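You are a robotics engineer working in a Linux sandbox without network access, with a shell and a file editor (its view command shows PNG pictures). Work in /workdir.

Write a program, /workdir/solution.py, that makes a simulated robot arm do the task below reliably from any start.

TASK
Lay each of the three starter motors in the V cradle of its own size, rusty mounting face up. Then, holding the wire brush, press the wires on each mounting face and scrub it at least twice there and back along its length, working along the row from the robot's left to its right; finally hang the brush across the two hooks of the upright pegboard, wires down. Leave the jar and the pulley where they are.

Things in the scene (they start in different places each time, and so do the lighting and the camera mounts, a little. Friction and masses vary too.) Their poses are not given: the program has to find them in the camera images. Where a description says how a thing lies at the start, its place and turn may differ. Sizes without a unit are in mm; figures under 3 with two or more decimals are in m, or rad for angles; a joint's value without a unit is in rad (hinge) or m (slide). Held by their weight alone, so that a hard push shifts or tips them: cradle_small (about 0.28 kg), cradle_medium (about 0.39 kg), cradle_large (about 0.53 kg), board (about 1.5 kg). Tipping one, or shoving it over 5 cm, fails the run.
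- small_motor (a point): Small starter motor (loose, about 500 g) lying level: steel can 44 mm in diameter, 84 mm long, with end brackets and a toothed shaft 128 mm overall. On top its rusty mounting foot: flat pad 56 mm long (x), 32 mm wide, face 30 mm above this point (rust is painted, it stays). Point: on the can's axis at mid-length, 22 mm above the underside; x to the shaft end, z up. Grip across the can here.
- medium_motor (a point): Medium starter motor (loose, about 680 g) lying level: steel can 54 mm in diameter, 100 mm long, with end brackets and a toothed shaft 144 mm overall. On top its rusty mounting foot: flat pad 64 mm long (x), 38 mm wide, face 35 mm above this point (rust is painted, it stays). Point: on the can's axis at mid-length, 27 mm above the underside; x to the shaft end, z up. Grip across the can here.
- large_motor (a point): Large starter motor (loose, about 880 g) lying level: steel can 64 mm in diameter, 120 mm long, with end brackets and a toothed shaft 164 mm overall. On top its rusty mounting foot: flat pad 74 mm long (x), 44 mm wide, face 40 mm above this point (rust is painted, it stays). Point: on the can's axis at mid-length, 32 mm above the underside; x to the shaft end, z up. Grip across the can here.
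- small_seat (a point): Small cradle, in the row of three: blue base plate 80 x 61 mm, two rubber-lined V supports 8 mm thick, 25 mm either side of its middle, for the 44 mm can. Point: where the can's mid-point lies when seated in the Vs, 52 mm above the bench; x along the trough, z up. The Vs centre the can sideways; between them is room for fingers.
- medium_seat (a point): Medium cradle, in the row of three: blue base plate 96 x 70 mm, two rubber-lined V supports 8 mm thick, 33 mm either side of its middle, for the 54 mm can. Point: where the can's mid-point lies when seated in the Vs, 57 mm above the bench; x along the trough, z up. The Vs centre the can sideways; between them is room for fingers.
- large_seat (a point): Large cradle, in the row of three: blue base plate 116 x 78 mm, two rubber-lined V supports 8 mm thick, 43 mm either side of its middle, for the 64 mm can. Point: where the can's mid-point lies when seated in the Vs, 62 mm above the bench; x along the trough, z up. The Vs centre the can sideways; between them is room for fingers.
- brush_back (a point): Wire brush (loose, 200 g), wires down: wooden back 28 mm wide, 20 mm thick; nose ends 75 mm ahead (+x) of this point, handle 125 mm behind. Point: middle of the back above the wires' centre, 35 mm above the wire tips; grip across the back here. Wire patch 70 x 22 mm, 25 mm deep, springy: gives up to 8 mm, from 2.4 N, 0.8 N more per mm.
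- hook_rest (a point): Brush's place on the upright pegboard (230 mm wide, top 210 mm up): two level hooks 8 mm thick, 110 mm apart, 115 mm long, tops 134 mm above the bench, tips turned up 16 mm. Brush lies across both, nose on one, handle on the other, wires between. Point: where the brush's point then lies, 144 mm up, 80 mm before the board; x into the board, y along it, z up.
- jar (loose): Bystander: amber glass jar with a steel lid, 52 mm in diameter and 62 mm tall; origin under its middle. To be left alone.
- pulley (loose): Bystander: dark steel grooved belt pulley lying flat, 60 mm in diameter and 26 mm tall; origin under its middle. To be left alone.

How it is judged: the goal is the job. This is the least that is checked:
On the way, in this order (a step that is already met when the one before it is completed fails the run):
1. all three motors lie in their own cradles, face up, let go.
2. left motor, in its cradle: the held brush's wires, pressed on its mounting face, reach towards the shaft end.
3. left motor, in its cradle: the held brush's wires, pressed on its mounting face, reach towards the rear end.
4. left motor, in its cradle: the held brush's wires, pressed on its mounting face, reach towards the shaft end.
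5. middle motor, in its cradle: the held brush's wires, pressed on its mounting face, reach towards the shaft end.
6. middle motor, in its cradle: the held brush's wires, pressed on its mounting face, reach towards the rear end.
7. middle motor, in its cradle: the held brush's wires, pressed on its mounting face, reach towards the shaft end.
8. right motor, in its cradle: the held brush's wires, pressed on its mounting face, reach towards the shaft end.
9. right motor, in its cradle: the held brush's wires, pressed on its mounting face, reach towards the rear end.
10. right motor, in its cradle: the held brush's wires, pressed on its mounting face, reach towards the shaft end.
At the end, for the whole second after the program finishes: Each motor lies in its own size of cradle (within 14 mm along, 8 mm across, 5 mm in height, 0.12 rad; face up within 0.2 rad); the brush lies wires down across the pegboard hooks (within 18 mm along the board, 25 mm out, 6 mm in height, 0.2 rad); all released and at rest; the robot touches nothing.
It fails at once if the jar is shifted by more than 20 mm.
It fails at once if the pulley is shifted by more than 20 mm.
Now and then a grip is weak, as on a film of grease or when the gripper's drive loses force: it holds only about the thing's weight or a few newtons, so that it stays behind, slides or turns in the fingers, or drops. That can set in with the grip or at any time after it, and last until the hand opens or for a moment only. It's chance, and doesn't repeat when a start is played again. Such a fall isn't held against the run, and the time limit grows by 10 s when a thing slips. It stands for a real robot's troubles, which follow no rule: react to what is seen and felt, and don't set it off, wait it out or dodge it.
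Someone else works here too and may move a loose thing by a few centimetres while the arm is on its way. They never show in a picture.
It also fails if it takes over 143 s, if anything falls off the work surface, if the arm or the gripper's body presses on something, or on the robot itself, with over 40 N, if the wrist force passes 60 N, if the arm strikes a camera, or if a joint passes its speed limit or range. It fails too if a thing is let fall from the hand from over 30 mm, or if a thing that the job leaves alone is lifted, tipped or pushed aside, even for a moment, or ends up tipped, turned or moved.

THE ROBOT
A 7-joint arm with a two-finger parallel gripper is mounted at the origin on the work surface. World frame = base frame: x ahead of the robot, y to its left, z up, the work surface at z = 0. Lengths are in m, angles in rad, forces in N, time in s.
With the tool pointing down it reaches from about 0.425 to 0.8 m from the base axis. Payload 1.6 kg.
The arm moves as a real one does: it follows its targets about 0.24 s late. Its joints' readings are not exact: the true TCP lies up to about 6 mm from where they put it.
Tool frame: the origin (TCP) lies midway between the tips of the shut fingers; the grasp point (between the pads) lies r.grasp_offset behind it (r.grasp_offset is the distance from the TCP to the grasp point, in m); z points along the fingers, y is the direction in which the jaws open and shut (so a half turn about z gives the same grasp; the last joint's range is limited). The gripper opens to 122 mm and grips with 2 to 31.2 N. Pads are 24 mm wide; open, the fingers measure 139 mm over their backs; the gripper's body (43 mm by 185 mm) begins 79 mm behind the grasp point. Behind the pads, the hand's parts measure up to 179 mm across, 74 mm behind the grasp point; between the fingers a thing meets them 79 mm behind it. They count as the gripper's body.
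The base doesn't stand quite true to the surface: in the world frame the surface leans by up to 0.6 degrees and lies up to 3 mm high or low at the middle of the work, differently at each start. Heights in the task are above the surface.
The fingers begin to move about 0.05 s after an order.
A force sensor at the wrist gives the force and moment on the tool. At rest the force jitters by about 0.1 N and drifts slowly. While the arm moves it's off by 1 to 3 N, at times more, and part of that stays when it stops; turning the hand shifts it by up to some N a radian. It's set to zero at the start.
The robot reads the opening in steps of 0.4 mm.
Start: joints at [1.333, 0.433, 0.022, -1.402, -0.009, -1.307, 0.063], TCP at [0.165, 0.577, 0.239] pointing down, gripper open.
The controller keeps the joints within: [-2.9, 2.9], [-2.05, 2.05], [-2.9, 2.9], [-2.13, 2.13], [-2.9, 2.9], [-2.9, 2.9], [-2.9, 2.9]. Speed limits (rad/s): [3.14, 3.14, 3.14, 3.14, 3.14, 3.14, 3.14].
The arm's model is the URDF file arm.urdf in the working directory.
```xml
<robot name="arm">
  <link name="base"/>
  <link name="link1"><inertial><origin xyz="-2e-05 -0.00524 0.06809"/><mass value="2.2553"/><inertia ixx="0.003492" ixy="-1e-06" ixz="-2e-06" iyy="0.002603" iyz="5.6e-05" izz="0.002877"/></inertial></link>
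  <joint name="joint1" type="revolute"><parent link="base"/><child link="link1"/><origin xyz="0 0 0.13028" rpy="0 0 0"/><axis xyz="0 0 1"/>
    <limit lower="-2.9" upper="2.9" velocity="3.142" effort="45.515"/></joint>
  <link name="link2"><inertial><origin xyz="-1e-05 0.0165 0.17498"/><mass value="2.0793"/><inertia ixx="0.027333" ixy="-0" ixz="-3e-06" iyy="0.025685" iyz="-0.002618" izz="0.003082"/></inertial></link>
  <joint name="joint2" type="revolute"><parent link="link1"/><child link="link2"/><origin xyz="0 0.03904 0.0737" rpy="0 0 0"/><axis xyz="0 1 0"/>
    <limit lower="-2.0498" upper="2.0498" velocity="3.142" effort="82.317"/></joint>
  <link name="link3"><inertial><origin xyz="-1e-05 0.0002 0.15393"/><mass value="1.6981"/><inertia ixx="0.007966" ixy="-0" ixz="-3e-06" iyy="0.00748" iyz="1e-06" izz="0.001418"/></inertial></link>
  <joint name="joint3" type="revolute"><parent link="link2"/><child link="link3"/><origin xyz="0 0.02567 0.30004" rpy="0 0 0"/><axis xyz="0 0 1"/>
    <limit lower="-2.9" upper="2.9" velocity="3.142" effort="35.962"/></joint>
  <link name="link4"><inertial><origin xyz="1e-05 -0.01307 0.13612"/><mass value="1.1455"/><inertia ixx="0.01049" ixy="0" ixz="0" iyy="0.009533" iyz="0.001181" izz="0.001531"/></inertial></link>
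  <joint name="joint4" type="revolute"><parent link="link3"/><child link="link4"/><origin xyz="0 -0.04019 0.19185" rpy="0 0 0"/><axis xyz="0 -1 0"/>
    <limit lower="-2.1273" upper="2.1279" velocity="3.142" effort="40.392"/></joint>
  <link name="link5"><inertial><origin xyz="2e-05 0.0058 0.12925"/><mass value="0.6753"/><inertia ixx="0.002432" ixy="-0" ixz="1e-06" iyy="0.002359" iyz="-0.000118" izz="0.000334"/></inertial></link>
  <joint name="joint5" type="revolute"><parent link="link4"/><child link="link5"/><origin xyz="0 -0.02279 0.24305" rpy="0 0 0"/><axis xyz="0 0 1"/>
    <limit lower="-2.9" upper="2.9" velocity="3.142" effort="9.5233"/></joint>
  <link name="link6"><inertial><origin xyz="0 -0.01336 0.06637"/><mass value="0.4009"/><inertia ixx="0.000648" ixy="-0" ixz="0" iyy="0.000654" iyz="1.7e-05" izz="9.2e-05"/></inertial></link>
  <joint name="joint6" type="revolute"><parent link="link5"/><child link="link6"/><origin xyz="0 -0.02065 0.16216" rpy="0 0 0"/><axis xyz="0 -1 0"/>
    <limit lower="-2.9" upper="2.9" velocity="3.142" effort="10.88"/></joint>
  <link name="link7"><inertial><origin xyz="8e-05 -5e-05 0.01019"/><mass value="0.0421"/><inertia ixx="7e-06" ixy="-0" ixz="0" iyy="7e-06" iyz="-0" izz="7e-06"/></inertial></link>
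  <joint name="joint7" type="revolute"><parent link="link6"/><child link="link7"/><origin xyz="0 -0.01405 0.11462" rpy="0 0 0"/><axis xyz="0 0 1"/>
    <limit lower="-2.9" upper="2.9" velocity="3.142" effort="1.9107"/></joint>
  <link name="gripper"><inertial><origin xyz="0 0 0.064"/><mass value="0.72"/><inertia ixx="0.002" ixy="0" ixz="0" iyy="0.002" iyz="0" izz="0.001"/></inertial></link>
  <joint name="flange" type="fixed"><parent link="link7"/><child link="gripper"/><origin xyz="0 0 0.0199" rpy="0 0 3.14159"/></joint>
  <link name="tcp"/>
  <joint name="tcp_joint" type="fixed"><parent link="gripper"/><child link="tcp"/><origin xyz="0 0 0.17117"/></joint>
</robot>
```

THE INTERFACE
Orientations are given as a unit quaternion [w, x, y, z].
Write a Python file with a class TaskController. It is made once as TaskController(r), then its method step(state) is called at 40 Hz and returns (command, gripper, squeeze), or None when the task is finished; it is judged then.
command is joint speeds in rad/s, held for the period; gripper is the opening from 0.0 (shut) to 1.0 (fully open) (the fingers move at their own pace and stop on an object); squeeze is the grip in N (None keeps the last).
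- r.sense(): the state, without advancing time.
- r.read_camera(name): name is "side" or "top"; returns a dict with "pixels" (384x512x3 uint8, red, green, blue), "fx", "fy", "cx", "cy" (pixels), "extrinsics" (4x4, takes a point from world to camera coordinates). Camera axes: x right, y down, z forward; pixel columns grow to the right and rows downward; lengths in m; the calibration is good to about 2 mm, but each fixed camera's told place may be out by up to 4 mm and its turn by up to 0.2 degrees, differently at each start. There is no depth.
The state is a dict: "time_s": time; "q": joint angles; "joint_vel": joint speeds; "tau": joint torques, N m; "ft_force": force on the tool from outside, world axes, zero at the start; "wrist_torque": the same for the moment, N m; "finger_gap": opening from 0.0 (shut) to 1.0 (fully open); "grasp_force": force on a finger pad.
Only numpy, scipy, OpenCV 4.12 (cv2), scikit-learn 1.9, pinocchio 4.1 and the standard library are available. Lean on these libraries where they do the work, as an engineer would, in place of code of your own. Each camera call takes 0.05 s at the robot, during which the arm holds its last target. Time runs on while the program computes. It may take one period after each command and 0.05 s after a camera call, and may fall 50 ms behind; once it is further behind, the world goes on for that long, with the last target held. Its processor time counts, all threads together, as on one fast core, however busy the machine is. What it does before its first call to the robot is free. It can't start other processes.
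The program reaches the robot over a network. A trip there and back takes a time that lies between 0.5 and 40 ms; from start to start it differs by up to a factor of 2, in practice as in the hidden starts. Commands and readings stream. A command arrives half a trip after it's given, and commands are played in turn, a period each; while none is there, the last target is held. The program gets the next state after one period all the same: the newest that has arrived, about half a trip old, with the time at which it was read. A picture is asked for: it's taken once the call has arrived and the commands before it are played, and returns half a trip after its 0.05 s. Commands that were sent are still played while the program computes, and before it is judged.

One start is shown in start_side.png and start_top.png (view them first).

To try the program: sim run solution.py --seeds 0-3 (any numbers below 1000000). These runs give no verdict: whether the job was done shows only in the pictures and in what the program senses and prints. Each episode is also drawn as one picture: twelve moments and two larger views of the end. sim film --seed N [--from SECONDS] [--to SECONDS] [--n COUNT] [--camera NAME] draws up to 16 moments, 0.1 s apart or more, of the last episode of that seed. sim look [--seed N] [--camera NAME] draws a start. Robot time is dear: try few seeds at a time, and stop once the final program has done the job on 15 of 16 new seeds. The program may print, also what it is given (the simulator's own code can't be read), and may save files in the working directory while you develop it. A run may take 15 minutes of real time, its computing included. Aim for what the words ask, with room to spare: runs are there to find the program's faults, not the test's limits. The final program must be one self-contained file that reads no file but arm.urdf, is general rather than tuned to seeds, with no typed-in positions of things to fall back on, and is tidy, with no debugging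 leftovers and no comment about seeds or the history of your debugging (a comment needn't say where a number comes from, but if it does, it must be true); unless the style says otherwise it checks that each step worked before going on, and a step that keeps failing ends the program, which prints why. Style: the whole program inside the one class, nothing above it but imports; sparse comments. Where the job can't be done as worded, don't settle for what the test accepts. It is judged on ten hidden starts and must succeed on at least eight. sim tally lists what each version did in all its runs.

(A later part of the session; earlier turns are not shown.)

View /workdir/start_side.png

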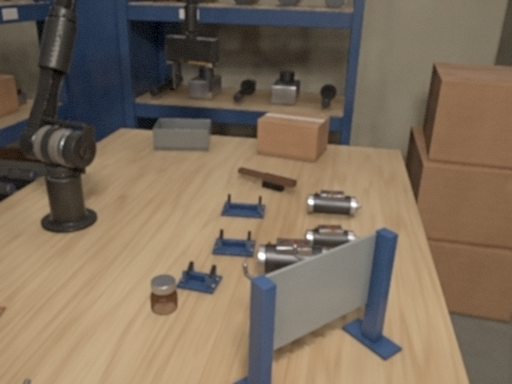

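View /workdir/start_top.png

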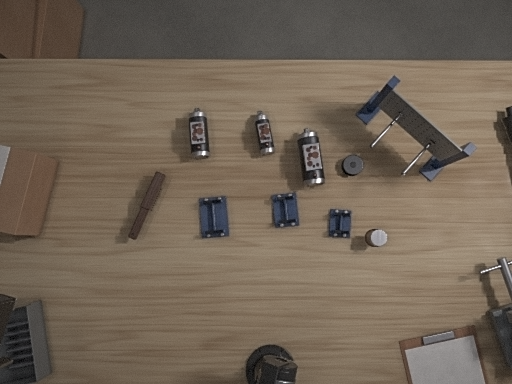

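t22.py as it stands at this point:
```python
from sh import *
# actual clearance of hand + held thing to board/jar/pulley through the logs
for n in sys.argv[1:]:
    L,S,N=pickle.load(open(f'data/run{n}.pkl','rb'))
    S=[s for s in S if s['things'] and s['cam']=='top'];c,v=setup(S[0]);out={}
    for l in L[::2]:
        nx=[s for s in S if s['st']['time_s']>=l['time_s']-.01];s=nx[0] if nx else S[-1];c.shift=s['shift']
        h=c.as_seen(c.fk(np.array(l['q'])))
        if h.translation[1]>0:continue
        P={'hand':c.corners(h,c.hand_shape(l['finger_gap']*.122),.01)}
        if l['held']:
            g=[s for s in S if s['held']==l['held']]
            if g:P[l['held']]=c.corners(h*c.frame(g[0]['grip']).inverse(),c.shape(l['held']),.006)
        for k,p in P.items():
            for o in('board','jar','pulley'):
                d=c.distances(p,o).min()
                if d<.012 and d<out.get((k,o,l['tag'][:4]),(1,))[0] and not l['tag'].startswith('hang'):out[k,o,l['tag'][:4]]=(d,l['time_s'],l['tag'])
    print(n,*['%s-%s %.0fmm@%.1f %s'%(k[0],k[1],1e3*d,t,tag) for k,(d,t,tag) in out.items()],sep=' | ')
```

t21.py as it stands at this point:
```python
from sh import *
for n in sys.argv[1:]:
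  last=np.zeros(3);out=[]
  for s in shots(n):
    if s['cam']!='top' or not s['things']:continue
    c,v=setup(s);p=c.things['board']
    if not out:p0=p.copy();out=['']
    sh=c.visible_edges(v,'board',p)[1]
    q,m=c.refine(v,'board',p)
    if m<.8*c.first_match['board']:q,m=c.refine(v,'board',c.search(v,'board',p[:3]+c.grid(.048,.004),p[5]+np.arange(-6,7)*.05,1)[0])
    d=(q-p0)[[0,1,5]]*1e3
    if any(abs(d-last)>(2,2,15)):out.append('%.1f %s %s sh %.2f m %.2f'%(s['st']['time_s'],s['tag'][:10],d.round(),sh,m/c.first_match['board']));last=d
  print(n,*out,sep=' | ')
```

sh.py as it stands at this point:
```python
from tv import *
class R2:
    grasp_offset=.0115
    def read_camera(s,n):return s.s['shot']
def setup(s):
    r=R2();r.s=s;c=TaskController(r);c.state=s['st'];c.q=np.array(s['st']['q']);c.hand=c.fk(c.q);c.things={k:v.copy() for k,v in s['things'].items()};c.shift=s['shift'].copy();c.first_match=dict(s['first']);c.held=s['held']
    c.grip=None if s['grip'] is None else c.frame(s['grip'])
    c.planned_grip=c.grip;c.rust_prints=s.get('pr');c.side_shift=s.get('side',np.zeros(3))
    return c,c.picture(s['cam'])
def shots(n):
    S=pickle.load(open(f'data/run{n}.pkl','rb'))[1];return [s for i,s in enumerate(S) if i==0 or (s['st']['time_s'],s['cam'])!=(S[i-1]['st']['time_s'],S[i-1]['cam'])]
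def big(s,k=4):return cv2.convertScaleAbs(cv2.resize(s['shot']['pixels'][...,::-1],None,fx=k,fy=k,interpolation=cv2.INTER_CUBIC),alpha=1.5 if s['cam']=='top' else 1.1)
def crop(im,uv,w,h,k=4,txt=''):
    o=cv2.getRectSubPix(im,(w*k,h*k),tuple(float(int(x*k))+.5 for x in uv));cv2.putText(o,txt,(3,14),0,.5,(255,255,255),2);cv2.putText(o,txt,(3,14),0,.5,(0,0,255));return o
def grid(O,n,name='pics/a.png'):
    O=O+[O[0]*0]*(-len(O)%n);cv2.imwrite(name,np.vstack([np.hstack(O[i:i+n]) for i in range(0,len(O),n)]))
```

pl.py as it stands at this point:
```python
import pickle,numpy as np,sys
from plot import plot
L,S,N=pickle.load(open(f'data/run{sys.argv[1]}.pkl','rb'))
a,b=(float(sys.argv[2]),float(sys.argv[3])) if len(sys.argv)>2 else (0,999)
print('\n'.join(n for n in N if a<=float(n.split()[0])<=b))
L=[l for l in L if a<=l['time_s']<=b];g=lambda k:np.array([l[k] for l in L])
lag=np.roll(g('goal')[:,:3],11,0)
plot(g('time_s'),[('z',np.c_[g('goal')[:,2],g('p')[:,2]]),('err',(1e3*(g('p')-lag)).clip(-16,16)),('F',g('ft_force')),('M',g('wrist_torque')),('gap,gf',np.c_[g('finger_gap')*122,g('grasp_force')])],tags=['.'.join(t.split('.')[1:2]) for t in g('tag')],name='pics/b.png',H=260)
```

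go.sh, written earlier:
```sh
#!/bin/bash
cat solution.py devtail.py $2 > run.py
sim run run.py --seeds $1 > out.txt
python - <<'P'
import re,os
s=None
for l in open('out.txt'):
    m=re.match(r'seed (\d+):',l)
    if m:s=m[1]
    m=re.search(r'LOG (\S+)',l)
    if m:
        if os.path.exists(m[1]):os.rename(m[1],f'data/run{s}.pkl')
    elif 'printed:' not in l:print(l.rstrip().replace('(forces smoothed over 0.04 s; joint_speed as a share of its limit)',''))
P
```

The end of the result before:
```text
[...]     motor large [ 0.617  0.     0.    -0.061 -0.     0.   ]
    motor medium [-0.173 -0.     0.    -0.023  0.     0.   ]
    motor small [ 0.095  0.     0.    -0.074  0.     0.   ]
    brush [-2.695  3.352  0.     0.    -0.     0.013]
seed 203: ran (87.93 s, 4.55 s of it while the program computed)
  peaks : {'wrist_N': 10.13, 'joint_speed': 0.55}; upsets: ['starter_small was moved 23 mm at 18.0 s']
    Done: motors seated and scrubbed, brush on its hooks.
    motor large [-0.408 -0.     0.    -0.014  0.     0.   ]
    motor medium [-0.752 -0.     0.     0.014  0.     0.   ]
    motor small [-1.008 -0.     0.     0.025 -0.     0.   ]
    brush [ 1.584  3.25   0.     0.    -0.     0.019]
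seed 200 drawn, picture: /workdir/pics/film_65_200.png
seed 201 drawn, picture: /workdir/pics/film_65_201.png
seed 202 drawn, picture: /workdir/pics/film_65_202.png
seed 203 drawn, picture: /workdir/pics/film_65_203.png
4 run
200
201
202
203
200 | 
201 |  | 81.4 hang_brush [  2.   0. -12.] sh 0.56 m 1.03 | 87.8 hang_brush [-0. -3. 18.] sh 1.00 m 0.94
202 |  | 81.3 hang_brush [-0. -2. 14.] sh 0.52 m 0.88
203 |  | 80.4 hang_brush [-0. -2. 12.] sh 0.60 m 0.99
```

```bash
cd /workdir && ./go.sh 204-207; export OMP_NUM_THREADS=1; python t22.py 20{4..7}; python t21.py 20{4..7}
```

```text
seed 204: ran (89.78 s, 4.04 s of it while the program computed)
  peaks : {'wrist_N': 9.35, 'joint_speed': 0.53}
    Done: motors seated and scrubbed, brush on its hooks.
    motor large [ 2.524 -0.     0.     0.062  0.     0.   ]
    motor medium [ 2.759 -0.     0.    -0.044 -0.     0.   ]
    motor small [0.35 0.   0.   0.06 0.   0.  ]
    brush [ 0.95   3.023  0.     0.    -0.     0.009]
seed 205: ran (89.56 s, 4.87 s of it while the program computed)
  peaks : {'wrist_N': 8.91, 'joint_speed': 0.57}; upsets: ['starter_small was moved 21 mm at 6.3 s']
    Done: motors seated and scrubbed, brush on its hooks.
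    motor large [ 0.193 -0.     0.     0.003 -0.     0.   ]
    motor medium [-0.466 -0.     0.    -0.023  0.     0.   ]
    motor small [1.73  0.    0.    0.093 0.    0.   ]
    brush [ 0.11   3.17   0.     0.    -0.     0.004]
seed 206: ran (88.87 s, 4.62 s of it while the program computed)
  peaks : {'wrist_N': 9.43, 'joint_speed': 0.55}; upsets: ['starter_small was moved 22 mm at 3.9 s']
    Done: motors seated and scrubbed, brush on its hooks.
    motor large [-0.397  0.     0.    -0.003  0.     0.   ]
    motor medium [-0.174  0.     0.    -0.056 -0.     0.   ]
    motor small [-1.062  0.     0.    -0.051  0.     0.   ]
    brush [ 0.241  2.362  0.     0.    -0.     0.002]
seed 207: ran (90.72 s, 4.89 s of it while the program computed)
  peaks : {'wrist_N': 9.51, 'joint_speed': 0.55}; upsets: ['starter_small was moved 16 mm at 12.6 s']
    Done: motors seated and scrubbed, brush on its hooks.
    motor large [ 1.341  0.     0.    -0.007  0.     0.   ]
    motor medium [ 0.554 -0.     0.     0.006 -0.     0.   ]
    motor small [4.056 0.    0.    0.013 0.    0.   ]
    brush [ 4.007  5.074  0.     0.    -0.     0.012]
seed 204 drawn, picture: /workdir/pics/film_69_204.png
seed 205 drawn, picture: /workdir/pics/film_69_205.png
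seed 206 drawn, picture: /workdir/pics/film_69_206.png
seed 207 drawn, picture: /workdir/pics/film_69_207.png
4 run
204 | motor large-pulley 3mm@25.7 seat.carry.settle
205 | motor small-pulley 0mm@39.9 seat.set_down.lower
206
207 | hand-board 5mm@32.6 pick.settle | hand-board 8mm@36.0 seat.carry.travel.move | motor small-pulley 12mm@40.0 seat.set_down.lower
204 |  | 88.2 hang_brush [-1. -3. 24.] sh 1.00 m 0.95
205 | 
206 |  | 31.5 pick.settl [-2. -1. 18.] sh 0.88 m 0.98 | 37.7 seat.carry [ 0. -0. -1.] sh 1.00 m 1.00
207 |  | 83.0 hang_brush [ 1.  2. 22.] sh 0.51 m 0.97 | 89.2 hang_brush [ 0. -1.  7.] sh 1.00 m 0.96
```

```bash
cd /workdir && cat > t26.py <<'E'
from sh import *
for n in sys.argv[1:]:
    S=[s for s in shots(n) if s['cam']=='top' and s['things']];c,v=setup(S[-1]);c.survey(v)
    print(n,*['%s %.1f'%(k,1e3*np.linalg.norm((c.things[k]-p)[:2])) for k,p in S[0]['things'].items() if k[0] in 'jpc'])
E
OMP_NUM_THREADS=1 python t26.py 20{0..7}; sim run solution.py --seeds 208-211
```

```text
200 cradle large 0.0 cradle medium 0.0 cradle small 0.0 pulley 5.7 jar 0.8
201 cradle large 0.0 cradle medium 0.0 cradle small 0.0 pulley 0.3 jar 0.2
202 cradle large 0.0 cradle medium 0.0 cradle small 0.0 pulley 0.5 jar 0.2
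203 cradle large 0.0 cradle medium 0.0 cradle small 0.0 pulley 0.4 jar 0.2
204 cradle large 0.0 cradle medium 0.0 cradle small 0.0 pulley 2.2 jar 0.2
205 cradle large 0.0 cradle medium 0.0 cradle small 0.0 pulley 0.5 jar 0.1
206 cradle large 0.0 cradle medium 0.0 cradle small 0.0 pulley 0.2 jar 0.4
207 cradle large 0.0 cradle medium 0.0 cradle small 0.0 pulley 0.8 jar 0.1
seed 208: ran (95.79 s, 3.88 s of it while the program computed)
  peaks (forces smoothed over 0.04 s; joint_speed as a share of its limit): {'wrist_N': 17.4, 'joint_speed': 0.54}
  printed:
    Trying to seat the large motor: it slipped on lifting.
    Done: motors seated and scrubbed, brush on its hooks.
seed 209: ran (131.69 s, 5.5 s of it while the program computed)
  peaks (forces smoothed over 0.04 s; joint_speed as a share of its limit): {'wrist_N': 31.29, 'joint_speed': 0.54}
  printed:
    Trying to seat the large motor: a finger met something.
    Trying to seat the large motor: a finger met something.
    Trying to seat the large motor: a finger met something.
    Trying to seat the large motor: a finger met something.
    Trying to seat the large motor: a finger met something.
    Giving up: cannot seat the large motor.
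seed 210: ran (86.38 s, 4.46 s of it while the program computed)
  peaks (forces smoothed over 0.04 s; joint_speed as a share of its limit): {'wrist_N': 8.63, 'joint_speed': 0.56}; upsets: ['starter_small was moved 23 mm at 3.9 s']
  printed:
    Done: motors seated and scrubbed, brush on its hooks.
seed 211: ran (88.79 s, 3.72 s of it while the program computed)
  peaks (forces smoothed over 0.04 s; joint_speed as a share of its limit): {'wrist_N': 9.16, 'joint_speed': 0.55}; upsets: ['starter_small was moved 22 mm at 5.6 s']
  printed:
    Trying to seat the small motor: it has moved.
    Done: motors seated and scrubbed, brush on its hooks.
seed 208 drawn, picture: /workdir/pics/film_73_208.png
seed 209 drawn, picture: /workdir/pics/film_73_209.png
seed 210 drawn, picture: /workdir/pics/film_73_210.png
seed 211 drawn, picture: /workdir/pics/film_73_211.png
4 run
```

View /workdir/pics/film_73_209.png

```bash
cd /workdir && cat > t27.py <<'E'
from sh import *
O=[]
for n in sys.argv[1:]:
    S=[s for s in shots(n) if s['cam']=='top'];c,v=setup(S[1]);uv=c.project(v,c.things['pulley'][:3])
    for s in(S[0],S[-1]):
        im=big(s,6);draw(c,v,im,'pulley',c.things['pulley'],6);O.append(crop(im,uv,70,70,6,n+' %.0f'%s['st']['time_s']))
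grid(O,4)
E
OMP_NUM_THREADS=1 python t27.py 200 204
```

View /workdir/pics/a.png

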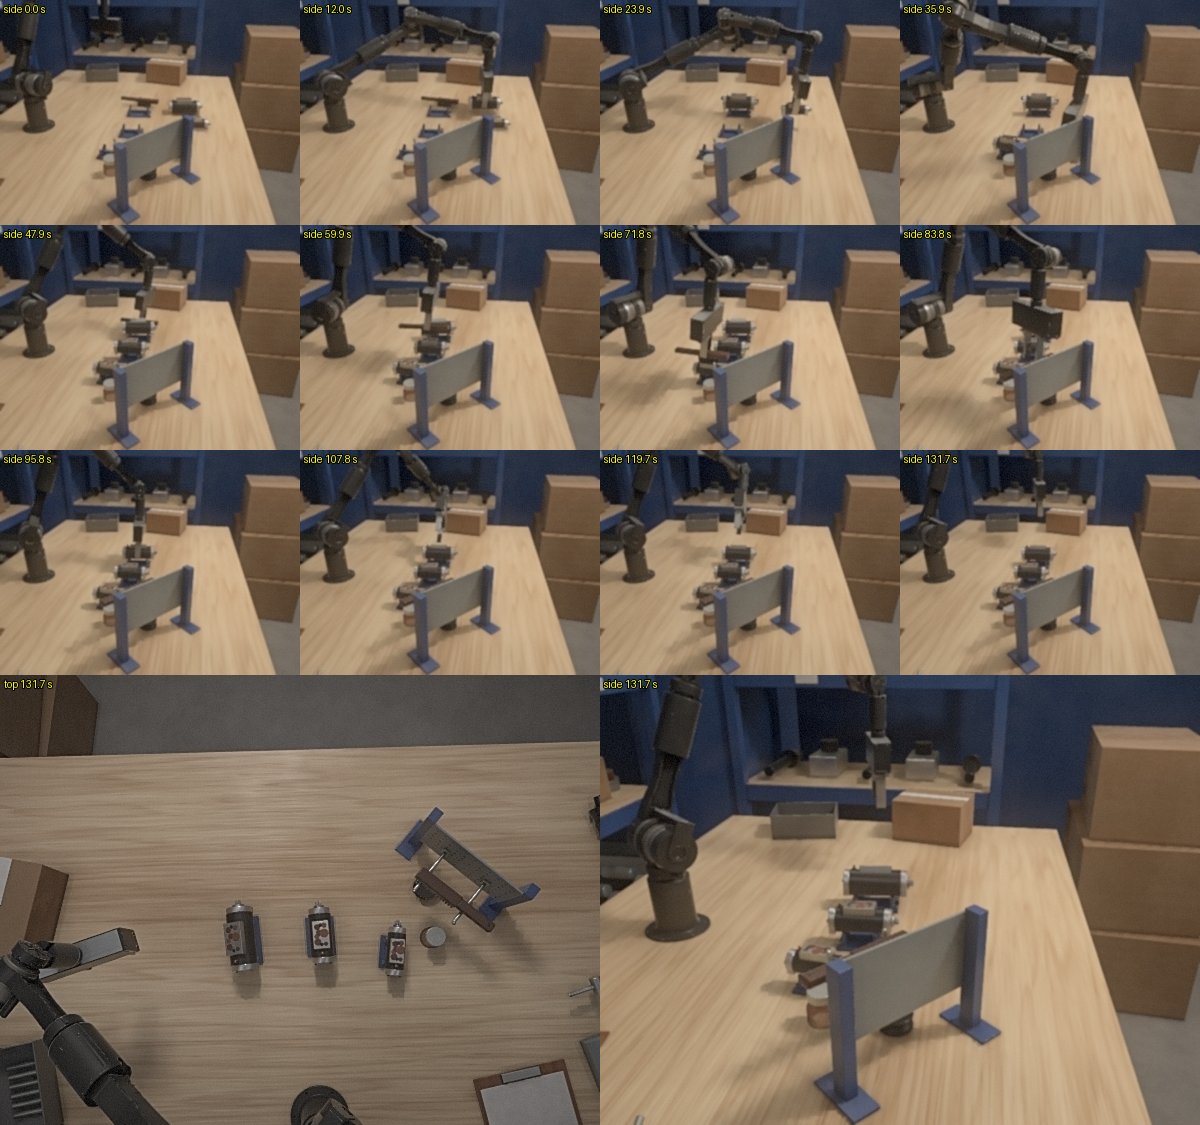

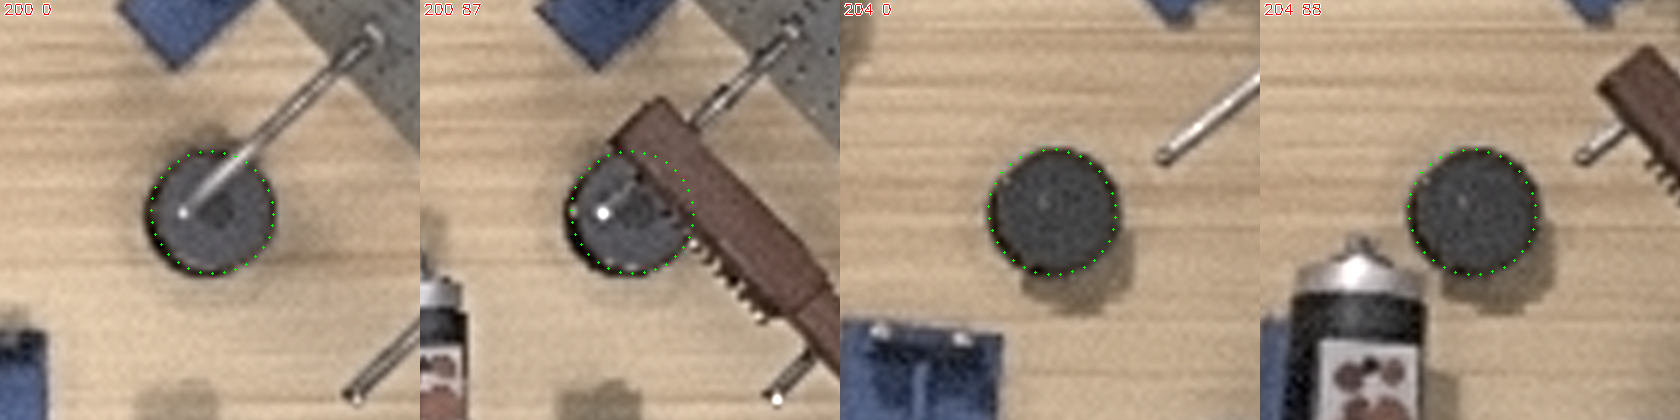

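```bash
cd /workdir && sim film --seed 209 --from 86 --to 98 --n 9 --camera top; ./go.sh 209; cp data/run209.pkl data/runJ209.pkl; python pl.py 209 | grep -v "shift\|inhand"
```

```text
picture: /workdir/pics/part_3_209.png
seed 209: ran (135.43 s, 6.62 s of it while the program computed)
  peaks : {'wrist_N': 30.08, 'joint_speed': 0.54}
    Trying to seat the large motor: the grip is wrong or weak.
    Trying to seat the large motor: a finger met something.
    Trying to seat the large motor: a finger met something.
    Trying to seat the large motor: a finger met something.
    Trying to seat the large motor: a finger met something.
    Giving up: cannot seat the large motor.
    motor large [-3.434 52.686  0.    -0.162 -0.     0.007]
    motor medium [ 0.297 -0.     0.     0.012 -0.     0.   ]
    motor small [ 2.534  0.     0.    -0.023 -0.     0.   ]
    brush [-1.377  2.879  0.     0.    -0.     0.017]
seed 209 drawn, picture: /workdir/pics/film_74_209.png
1 run
0.0 side [4. 0. 8.] 0.3749517821486413
4.8 locate motor large True [0.631 0.235 0.032 0.    0.    0.137] moved 0.3
19.0 locate motor small True [0.684 0.082 0.022 0.    0.    0.141] moved 0.1
30.9 locate motor medium True [ 0.595 -0.147  0.027 -0.     0.    -0.198] moved 0.3
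43.7 locate brush True [ 0.43   0.276  0.035  0.     0.    -0.156] moved 2.1
43.7 grasp brush 9.0 [-0.008  0.     0.007  0.     0.15   0.   ] [0.028 0.05 ] 0.05s
86.2 locate motor large True [ 0.421  0.173  0.032 -1.045  0.     0.102] moved 31.8
86.2 locate pulley False [ 0.534 -0.274  0.026  0.     0.     0.064] moved 0.0
88.3 locate pulley False [ 0.534 -0.274  0.026  0.     0.     0.064] moved 0.0
94.9 locate pulley False [ 0.534 -0.274  0.026  0.     0.     0.064] moved 0.0
106.8 locate pulley True [0.458 0.12  0.026 0.    0.    0.063] moved 401.3
106.8 grasp motor large 35.2 [ 0.     0.     0.    -0.2    0.049 -0.01 ] [0.064 0.086] 0.20s
108.5 grasp motor large 35.2 [ 0.     0.     0.    -0.2    0.049 -0.01 ] [0.064 0.086] 0.21s
113.6 locate pulley True [0.459 0.12  0.026 0.    0.    0.08 ] moved 0.3
113.6 grasp motor large 35.3 [ 0.     0.     0.    -0.2    0.049 -0.01 ] [0.064 0.086] 0.22s
115.2 grasp motor large 35.3 [ 0.     0.     0.    -0.2    0.049 -0.01 ] [0.064 0.086] 0.22s
120.2 locate pulley True [0.459 0.12  0.026 0.    0.    0.098] moved 0.9
120.2 grasp motor large 29.0 [ 0.     0.     0.    -0.241  0.586 -0.135] [0.064 0.086] 0.22s
122.0 grasp motor large 29.0 [ 0.     0.     0.    -0.241  0.586 -0.135] [0.064 0.086] 0.23s
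126.9 locate pulley True [0.459 0.121 0.026 0.    0.    0.135] moved 0.8
126.9 grasp motor large 31.9 [ 0.     0.     0.    -0.241  0.586 -0.135] [0.064 0.086] 0.21s
128.6 grasp motor large 31.9 [ 0.     0.     0.    -0.241  0.586 -0.135] [0.064 0.086] 0.21s
133.6 locate pulley True [0.46  0.121 0.026 0.    0.    0.135] moved 0.9
133.6 grasp motor large 26.0 [ 0.     0.     0.    -0.241  0.586 -0.135] [0.064 0.086] 0.21s
```

View /workdir/pics/part_3_209.png

```bash
cd /workdir && cat > t28.py <<'E'
from sh import *
O=[]
for t in (4,18.9,30.8,41,43.6,86):
    s=[s for s in shots('J209') if s['cam']=='top' and s['st']['time_s']>=t][0];c,v=setup(s);im=big(s,6);n='motor large';p=c.things[n]
    q,m=c.refine(v,n,p,(0,3));L=[c.rust(v,n,q+(0,0,0,r,0,0))@c.rust_prints[n] for r in np.arange(-15,16)*.012]
    print(s['st']['time_s'],p,q,'%.2f / %.2f'%(m,c.first_match[n]),max(L),np.argmax(L),c.fit(v,n,p))
    O.append(crop(im,c.project(v,p[:3]),90,90,6,str(t)))
grid(O,3)
E
OMP_NUM_THREADS=1 python t28.py
```

View /workdir/pics/a.png

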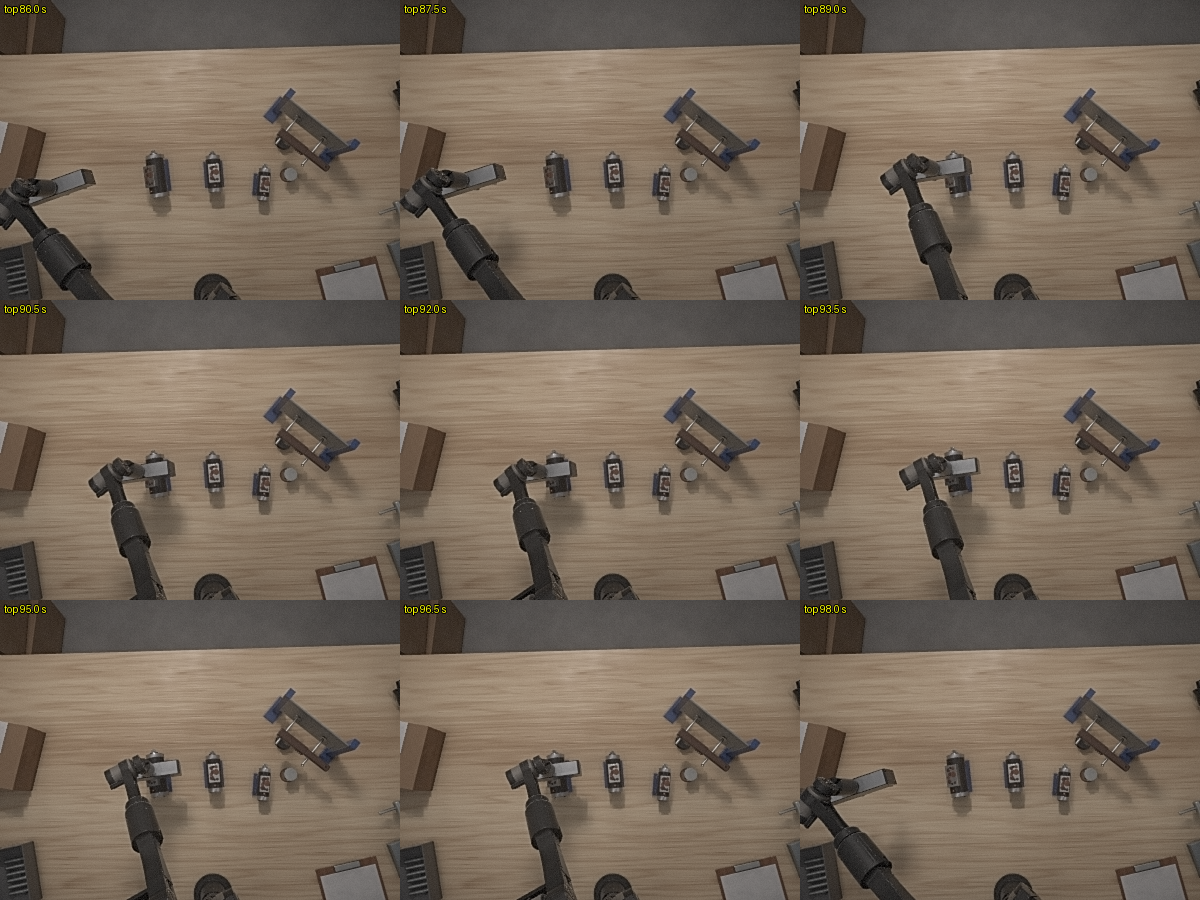

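```text
4.775 [0.631 0.235 0.032 0.    0.    0.135] [0.631 0.235 0.032 0.036 0.    0.135] 0.58 / 0.58 0.9662664683495843 12 (array([0.631, 0.235, 0.032, 0.   , 0.   , 0.137]), np.float64(0.5710746588094221))
19.0417 [ 0.418  0.184  0.062  0.    -0.     0.101] [ 0.42   0.184  0.062 -0.03   0.     0.101] 0.47 / 0.58 0.9640967212757421 12 (array([ 0.42 ,  0.184,  0.062, -0.066,  0.   ,  0.101]), np.float64(0.5825129013434602))
30.95 [ 0.418  0.184  0.062  0.    -0.     0.101] [ 0.42   0.184  0.062 -0.034  0.     0.101] 0.48 / 0.58 0.9805195548072233 12 (array([ 0.42 ,  0.184,  0.062, -0.07 ,  0.   ,  0.101]), np.float64(0.5825129013434602))
42.2333 [ 0.42   0.184  0.062 -0.07   0.     0.101] [ 0.42   0.184  0.062 -0.087  0.     0.101] 0.50 / 0.58 0.983536825844068 17 (array([ 0.42 ,  0.184,  0.062, -0.063,  0.   ,  0.101]), np.float64(0.5825129013434602))
43.6583 [ 0.42   0.184  0.062 -0.068  0.     0.101] [ 0.42   0.184  0.062 -0.104  0.     0.101] 0.48 / 0.58 0.9669720762100694 18 (array([ 0.42 ,  0.184,  0.062, -0.068,  0.   ,  0.101]), np.float64(0.5825129013434602))
86.2333 [ 0.42   0.184  0.062 -0.068  0.     0.101] [ 0.417  0.184  0.062 -0.131  0.     0.101] 0.32 / 0.58 0.16216870412221612 0 (array([ 0.417,  0.184,  0.062, -0.131,  0.   ,  0.101]), np.float64(0.3229448916615793))
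```

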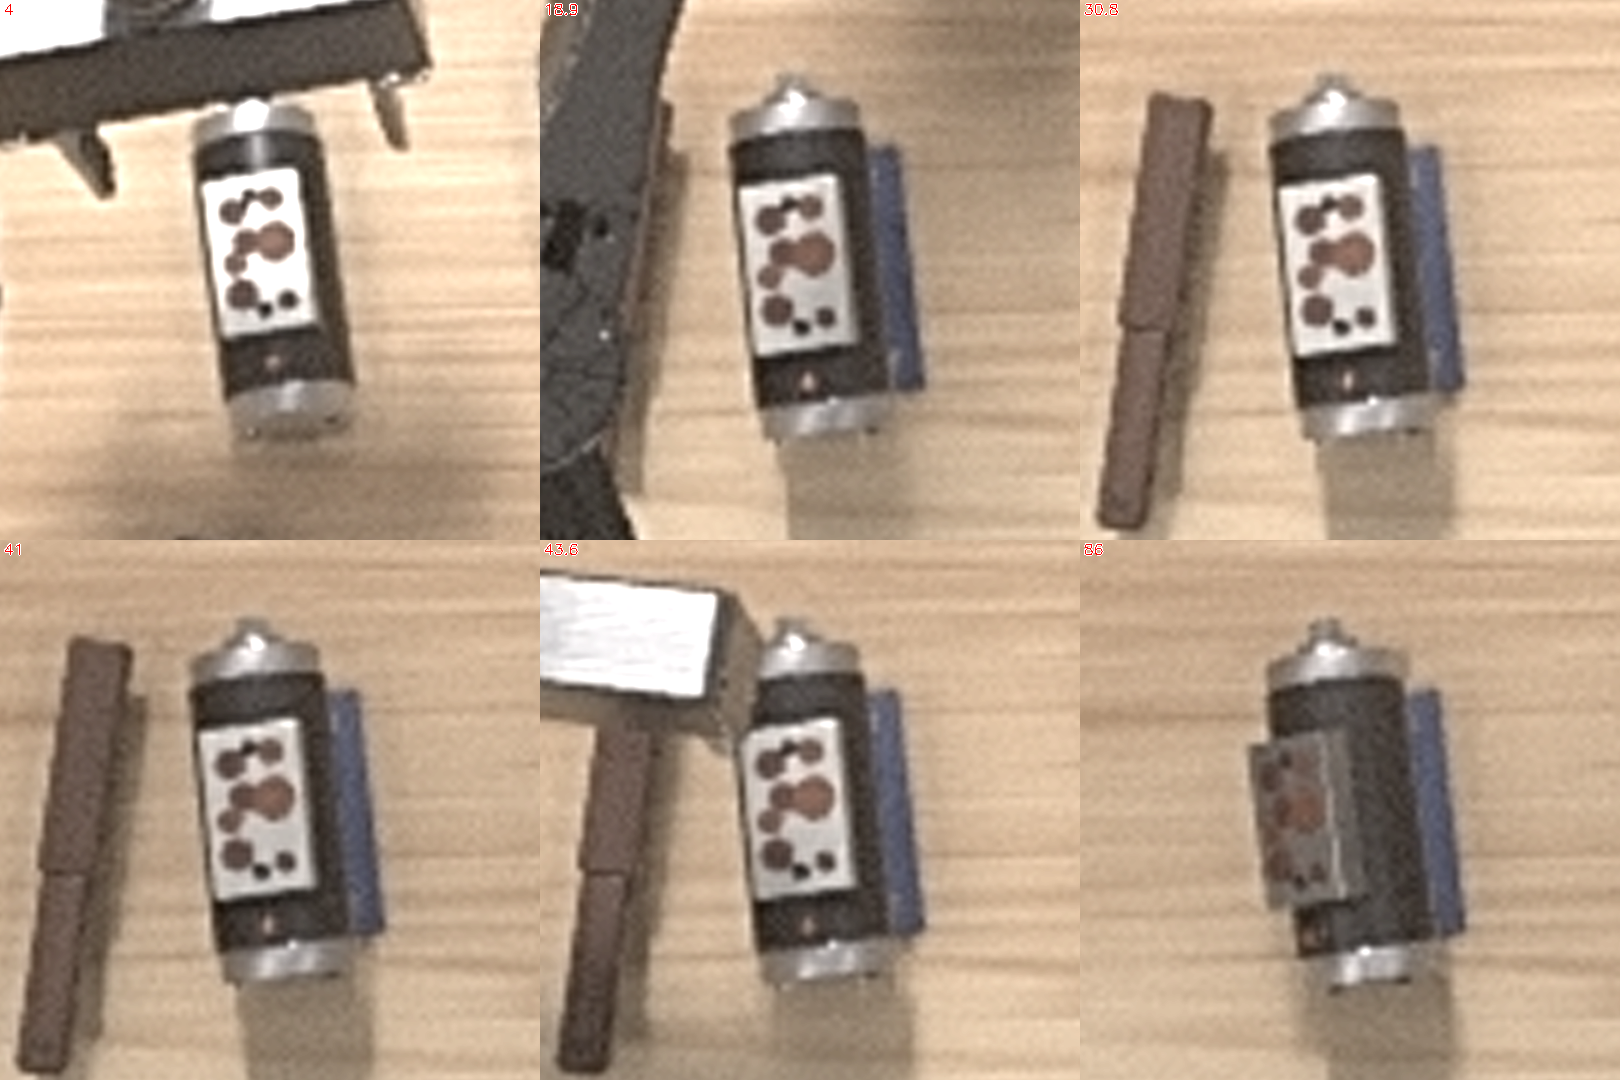

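```bash
cd /workdir && python pl.py J209 42 62; sim film --seed 209 --from 44 --to 59 --n 16 --camera side
```

View /workdir/pics/b.png

```text
43.7 shift [-0.5  1.8  5.6] scrub.take_brush.pick.settle 0.34
43.7 locate brush True [ 0.43   0.276  0.035  0.     0.    -0.156] moved 2.1
43.7 grasp brush 9.0 [-0.008  0.     0.007  0.     0.15   0.   ] [0.028 0.05 ] 0.05s
49.5 shift [-0.9  1.6  5.6] scrub.carry_brush.carry.settle 0.32
49.5 inhand False [-0.008  0.     0.007  0.     0.15   0.   ]
57.9 inhand False [-0.008  0.     0.007  0.     0.15   0.   ]
59.8 shift [-1.1  2.1  5.6] scrub.carry_brush.carry.settle 0.40
59.8 inhand False [-0.008  0.     0.007  0.     0.15   0.   ]
picture: /workdir/pics/part_4_209.png
```

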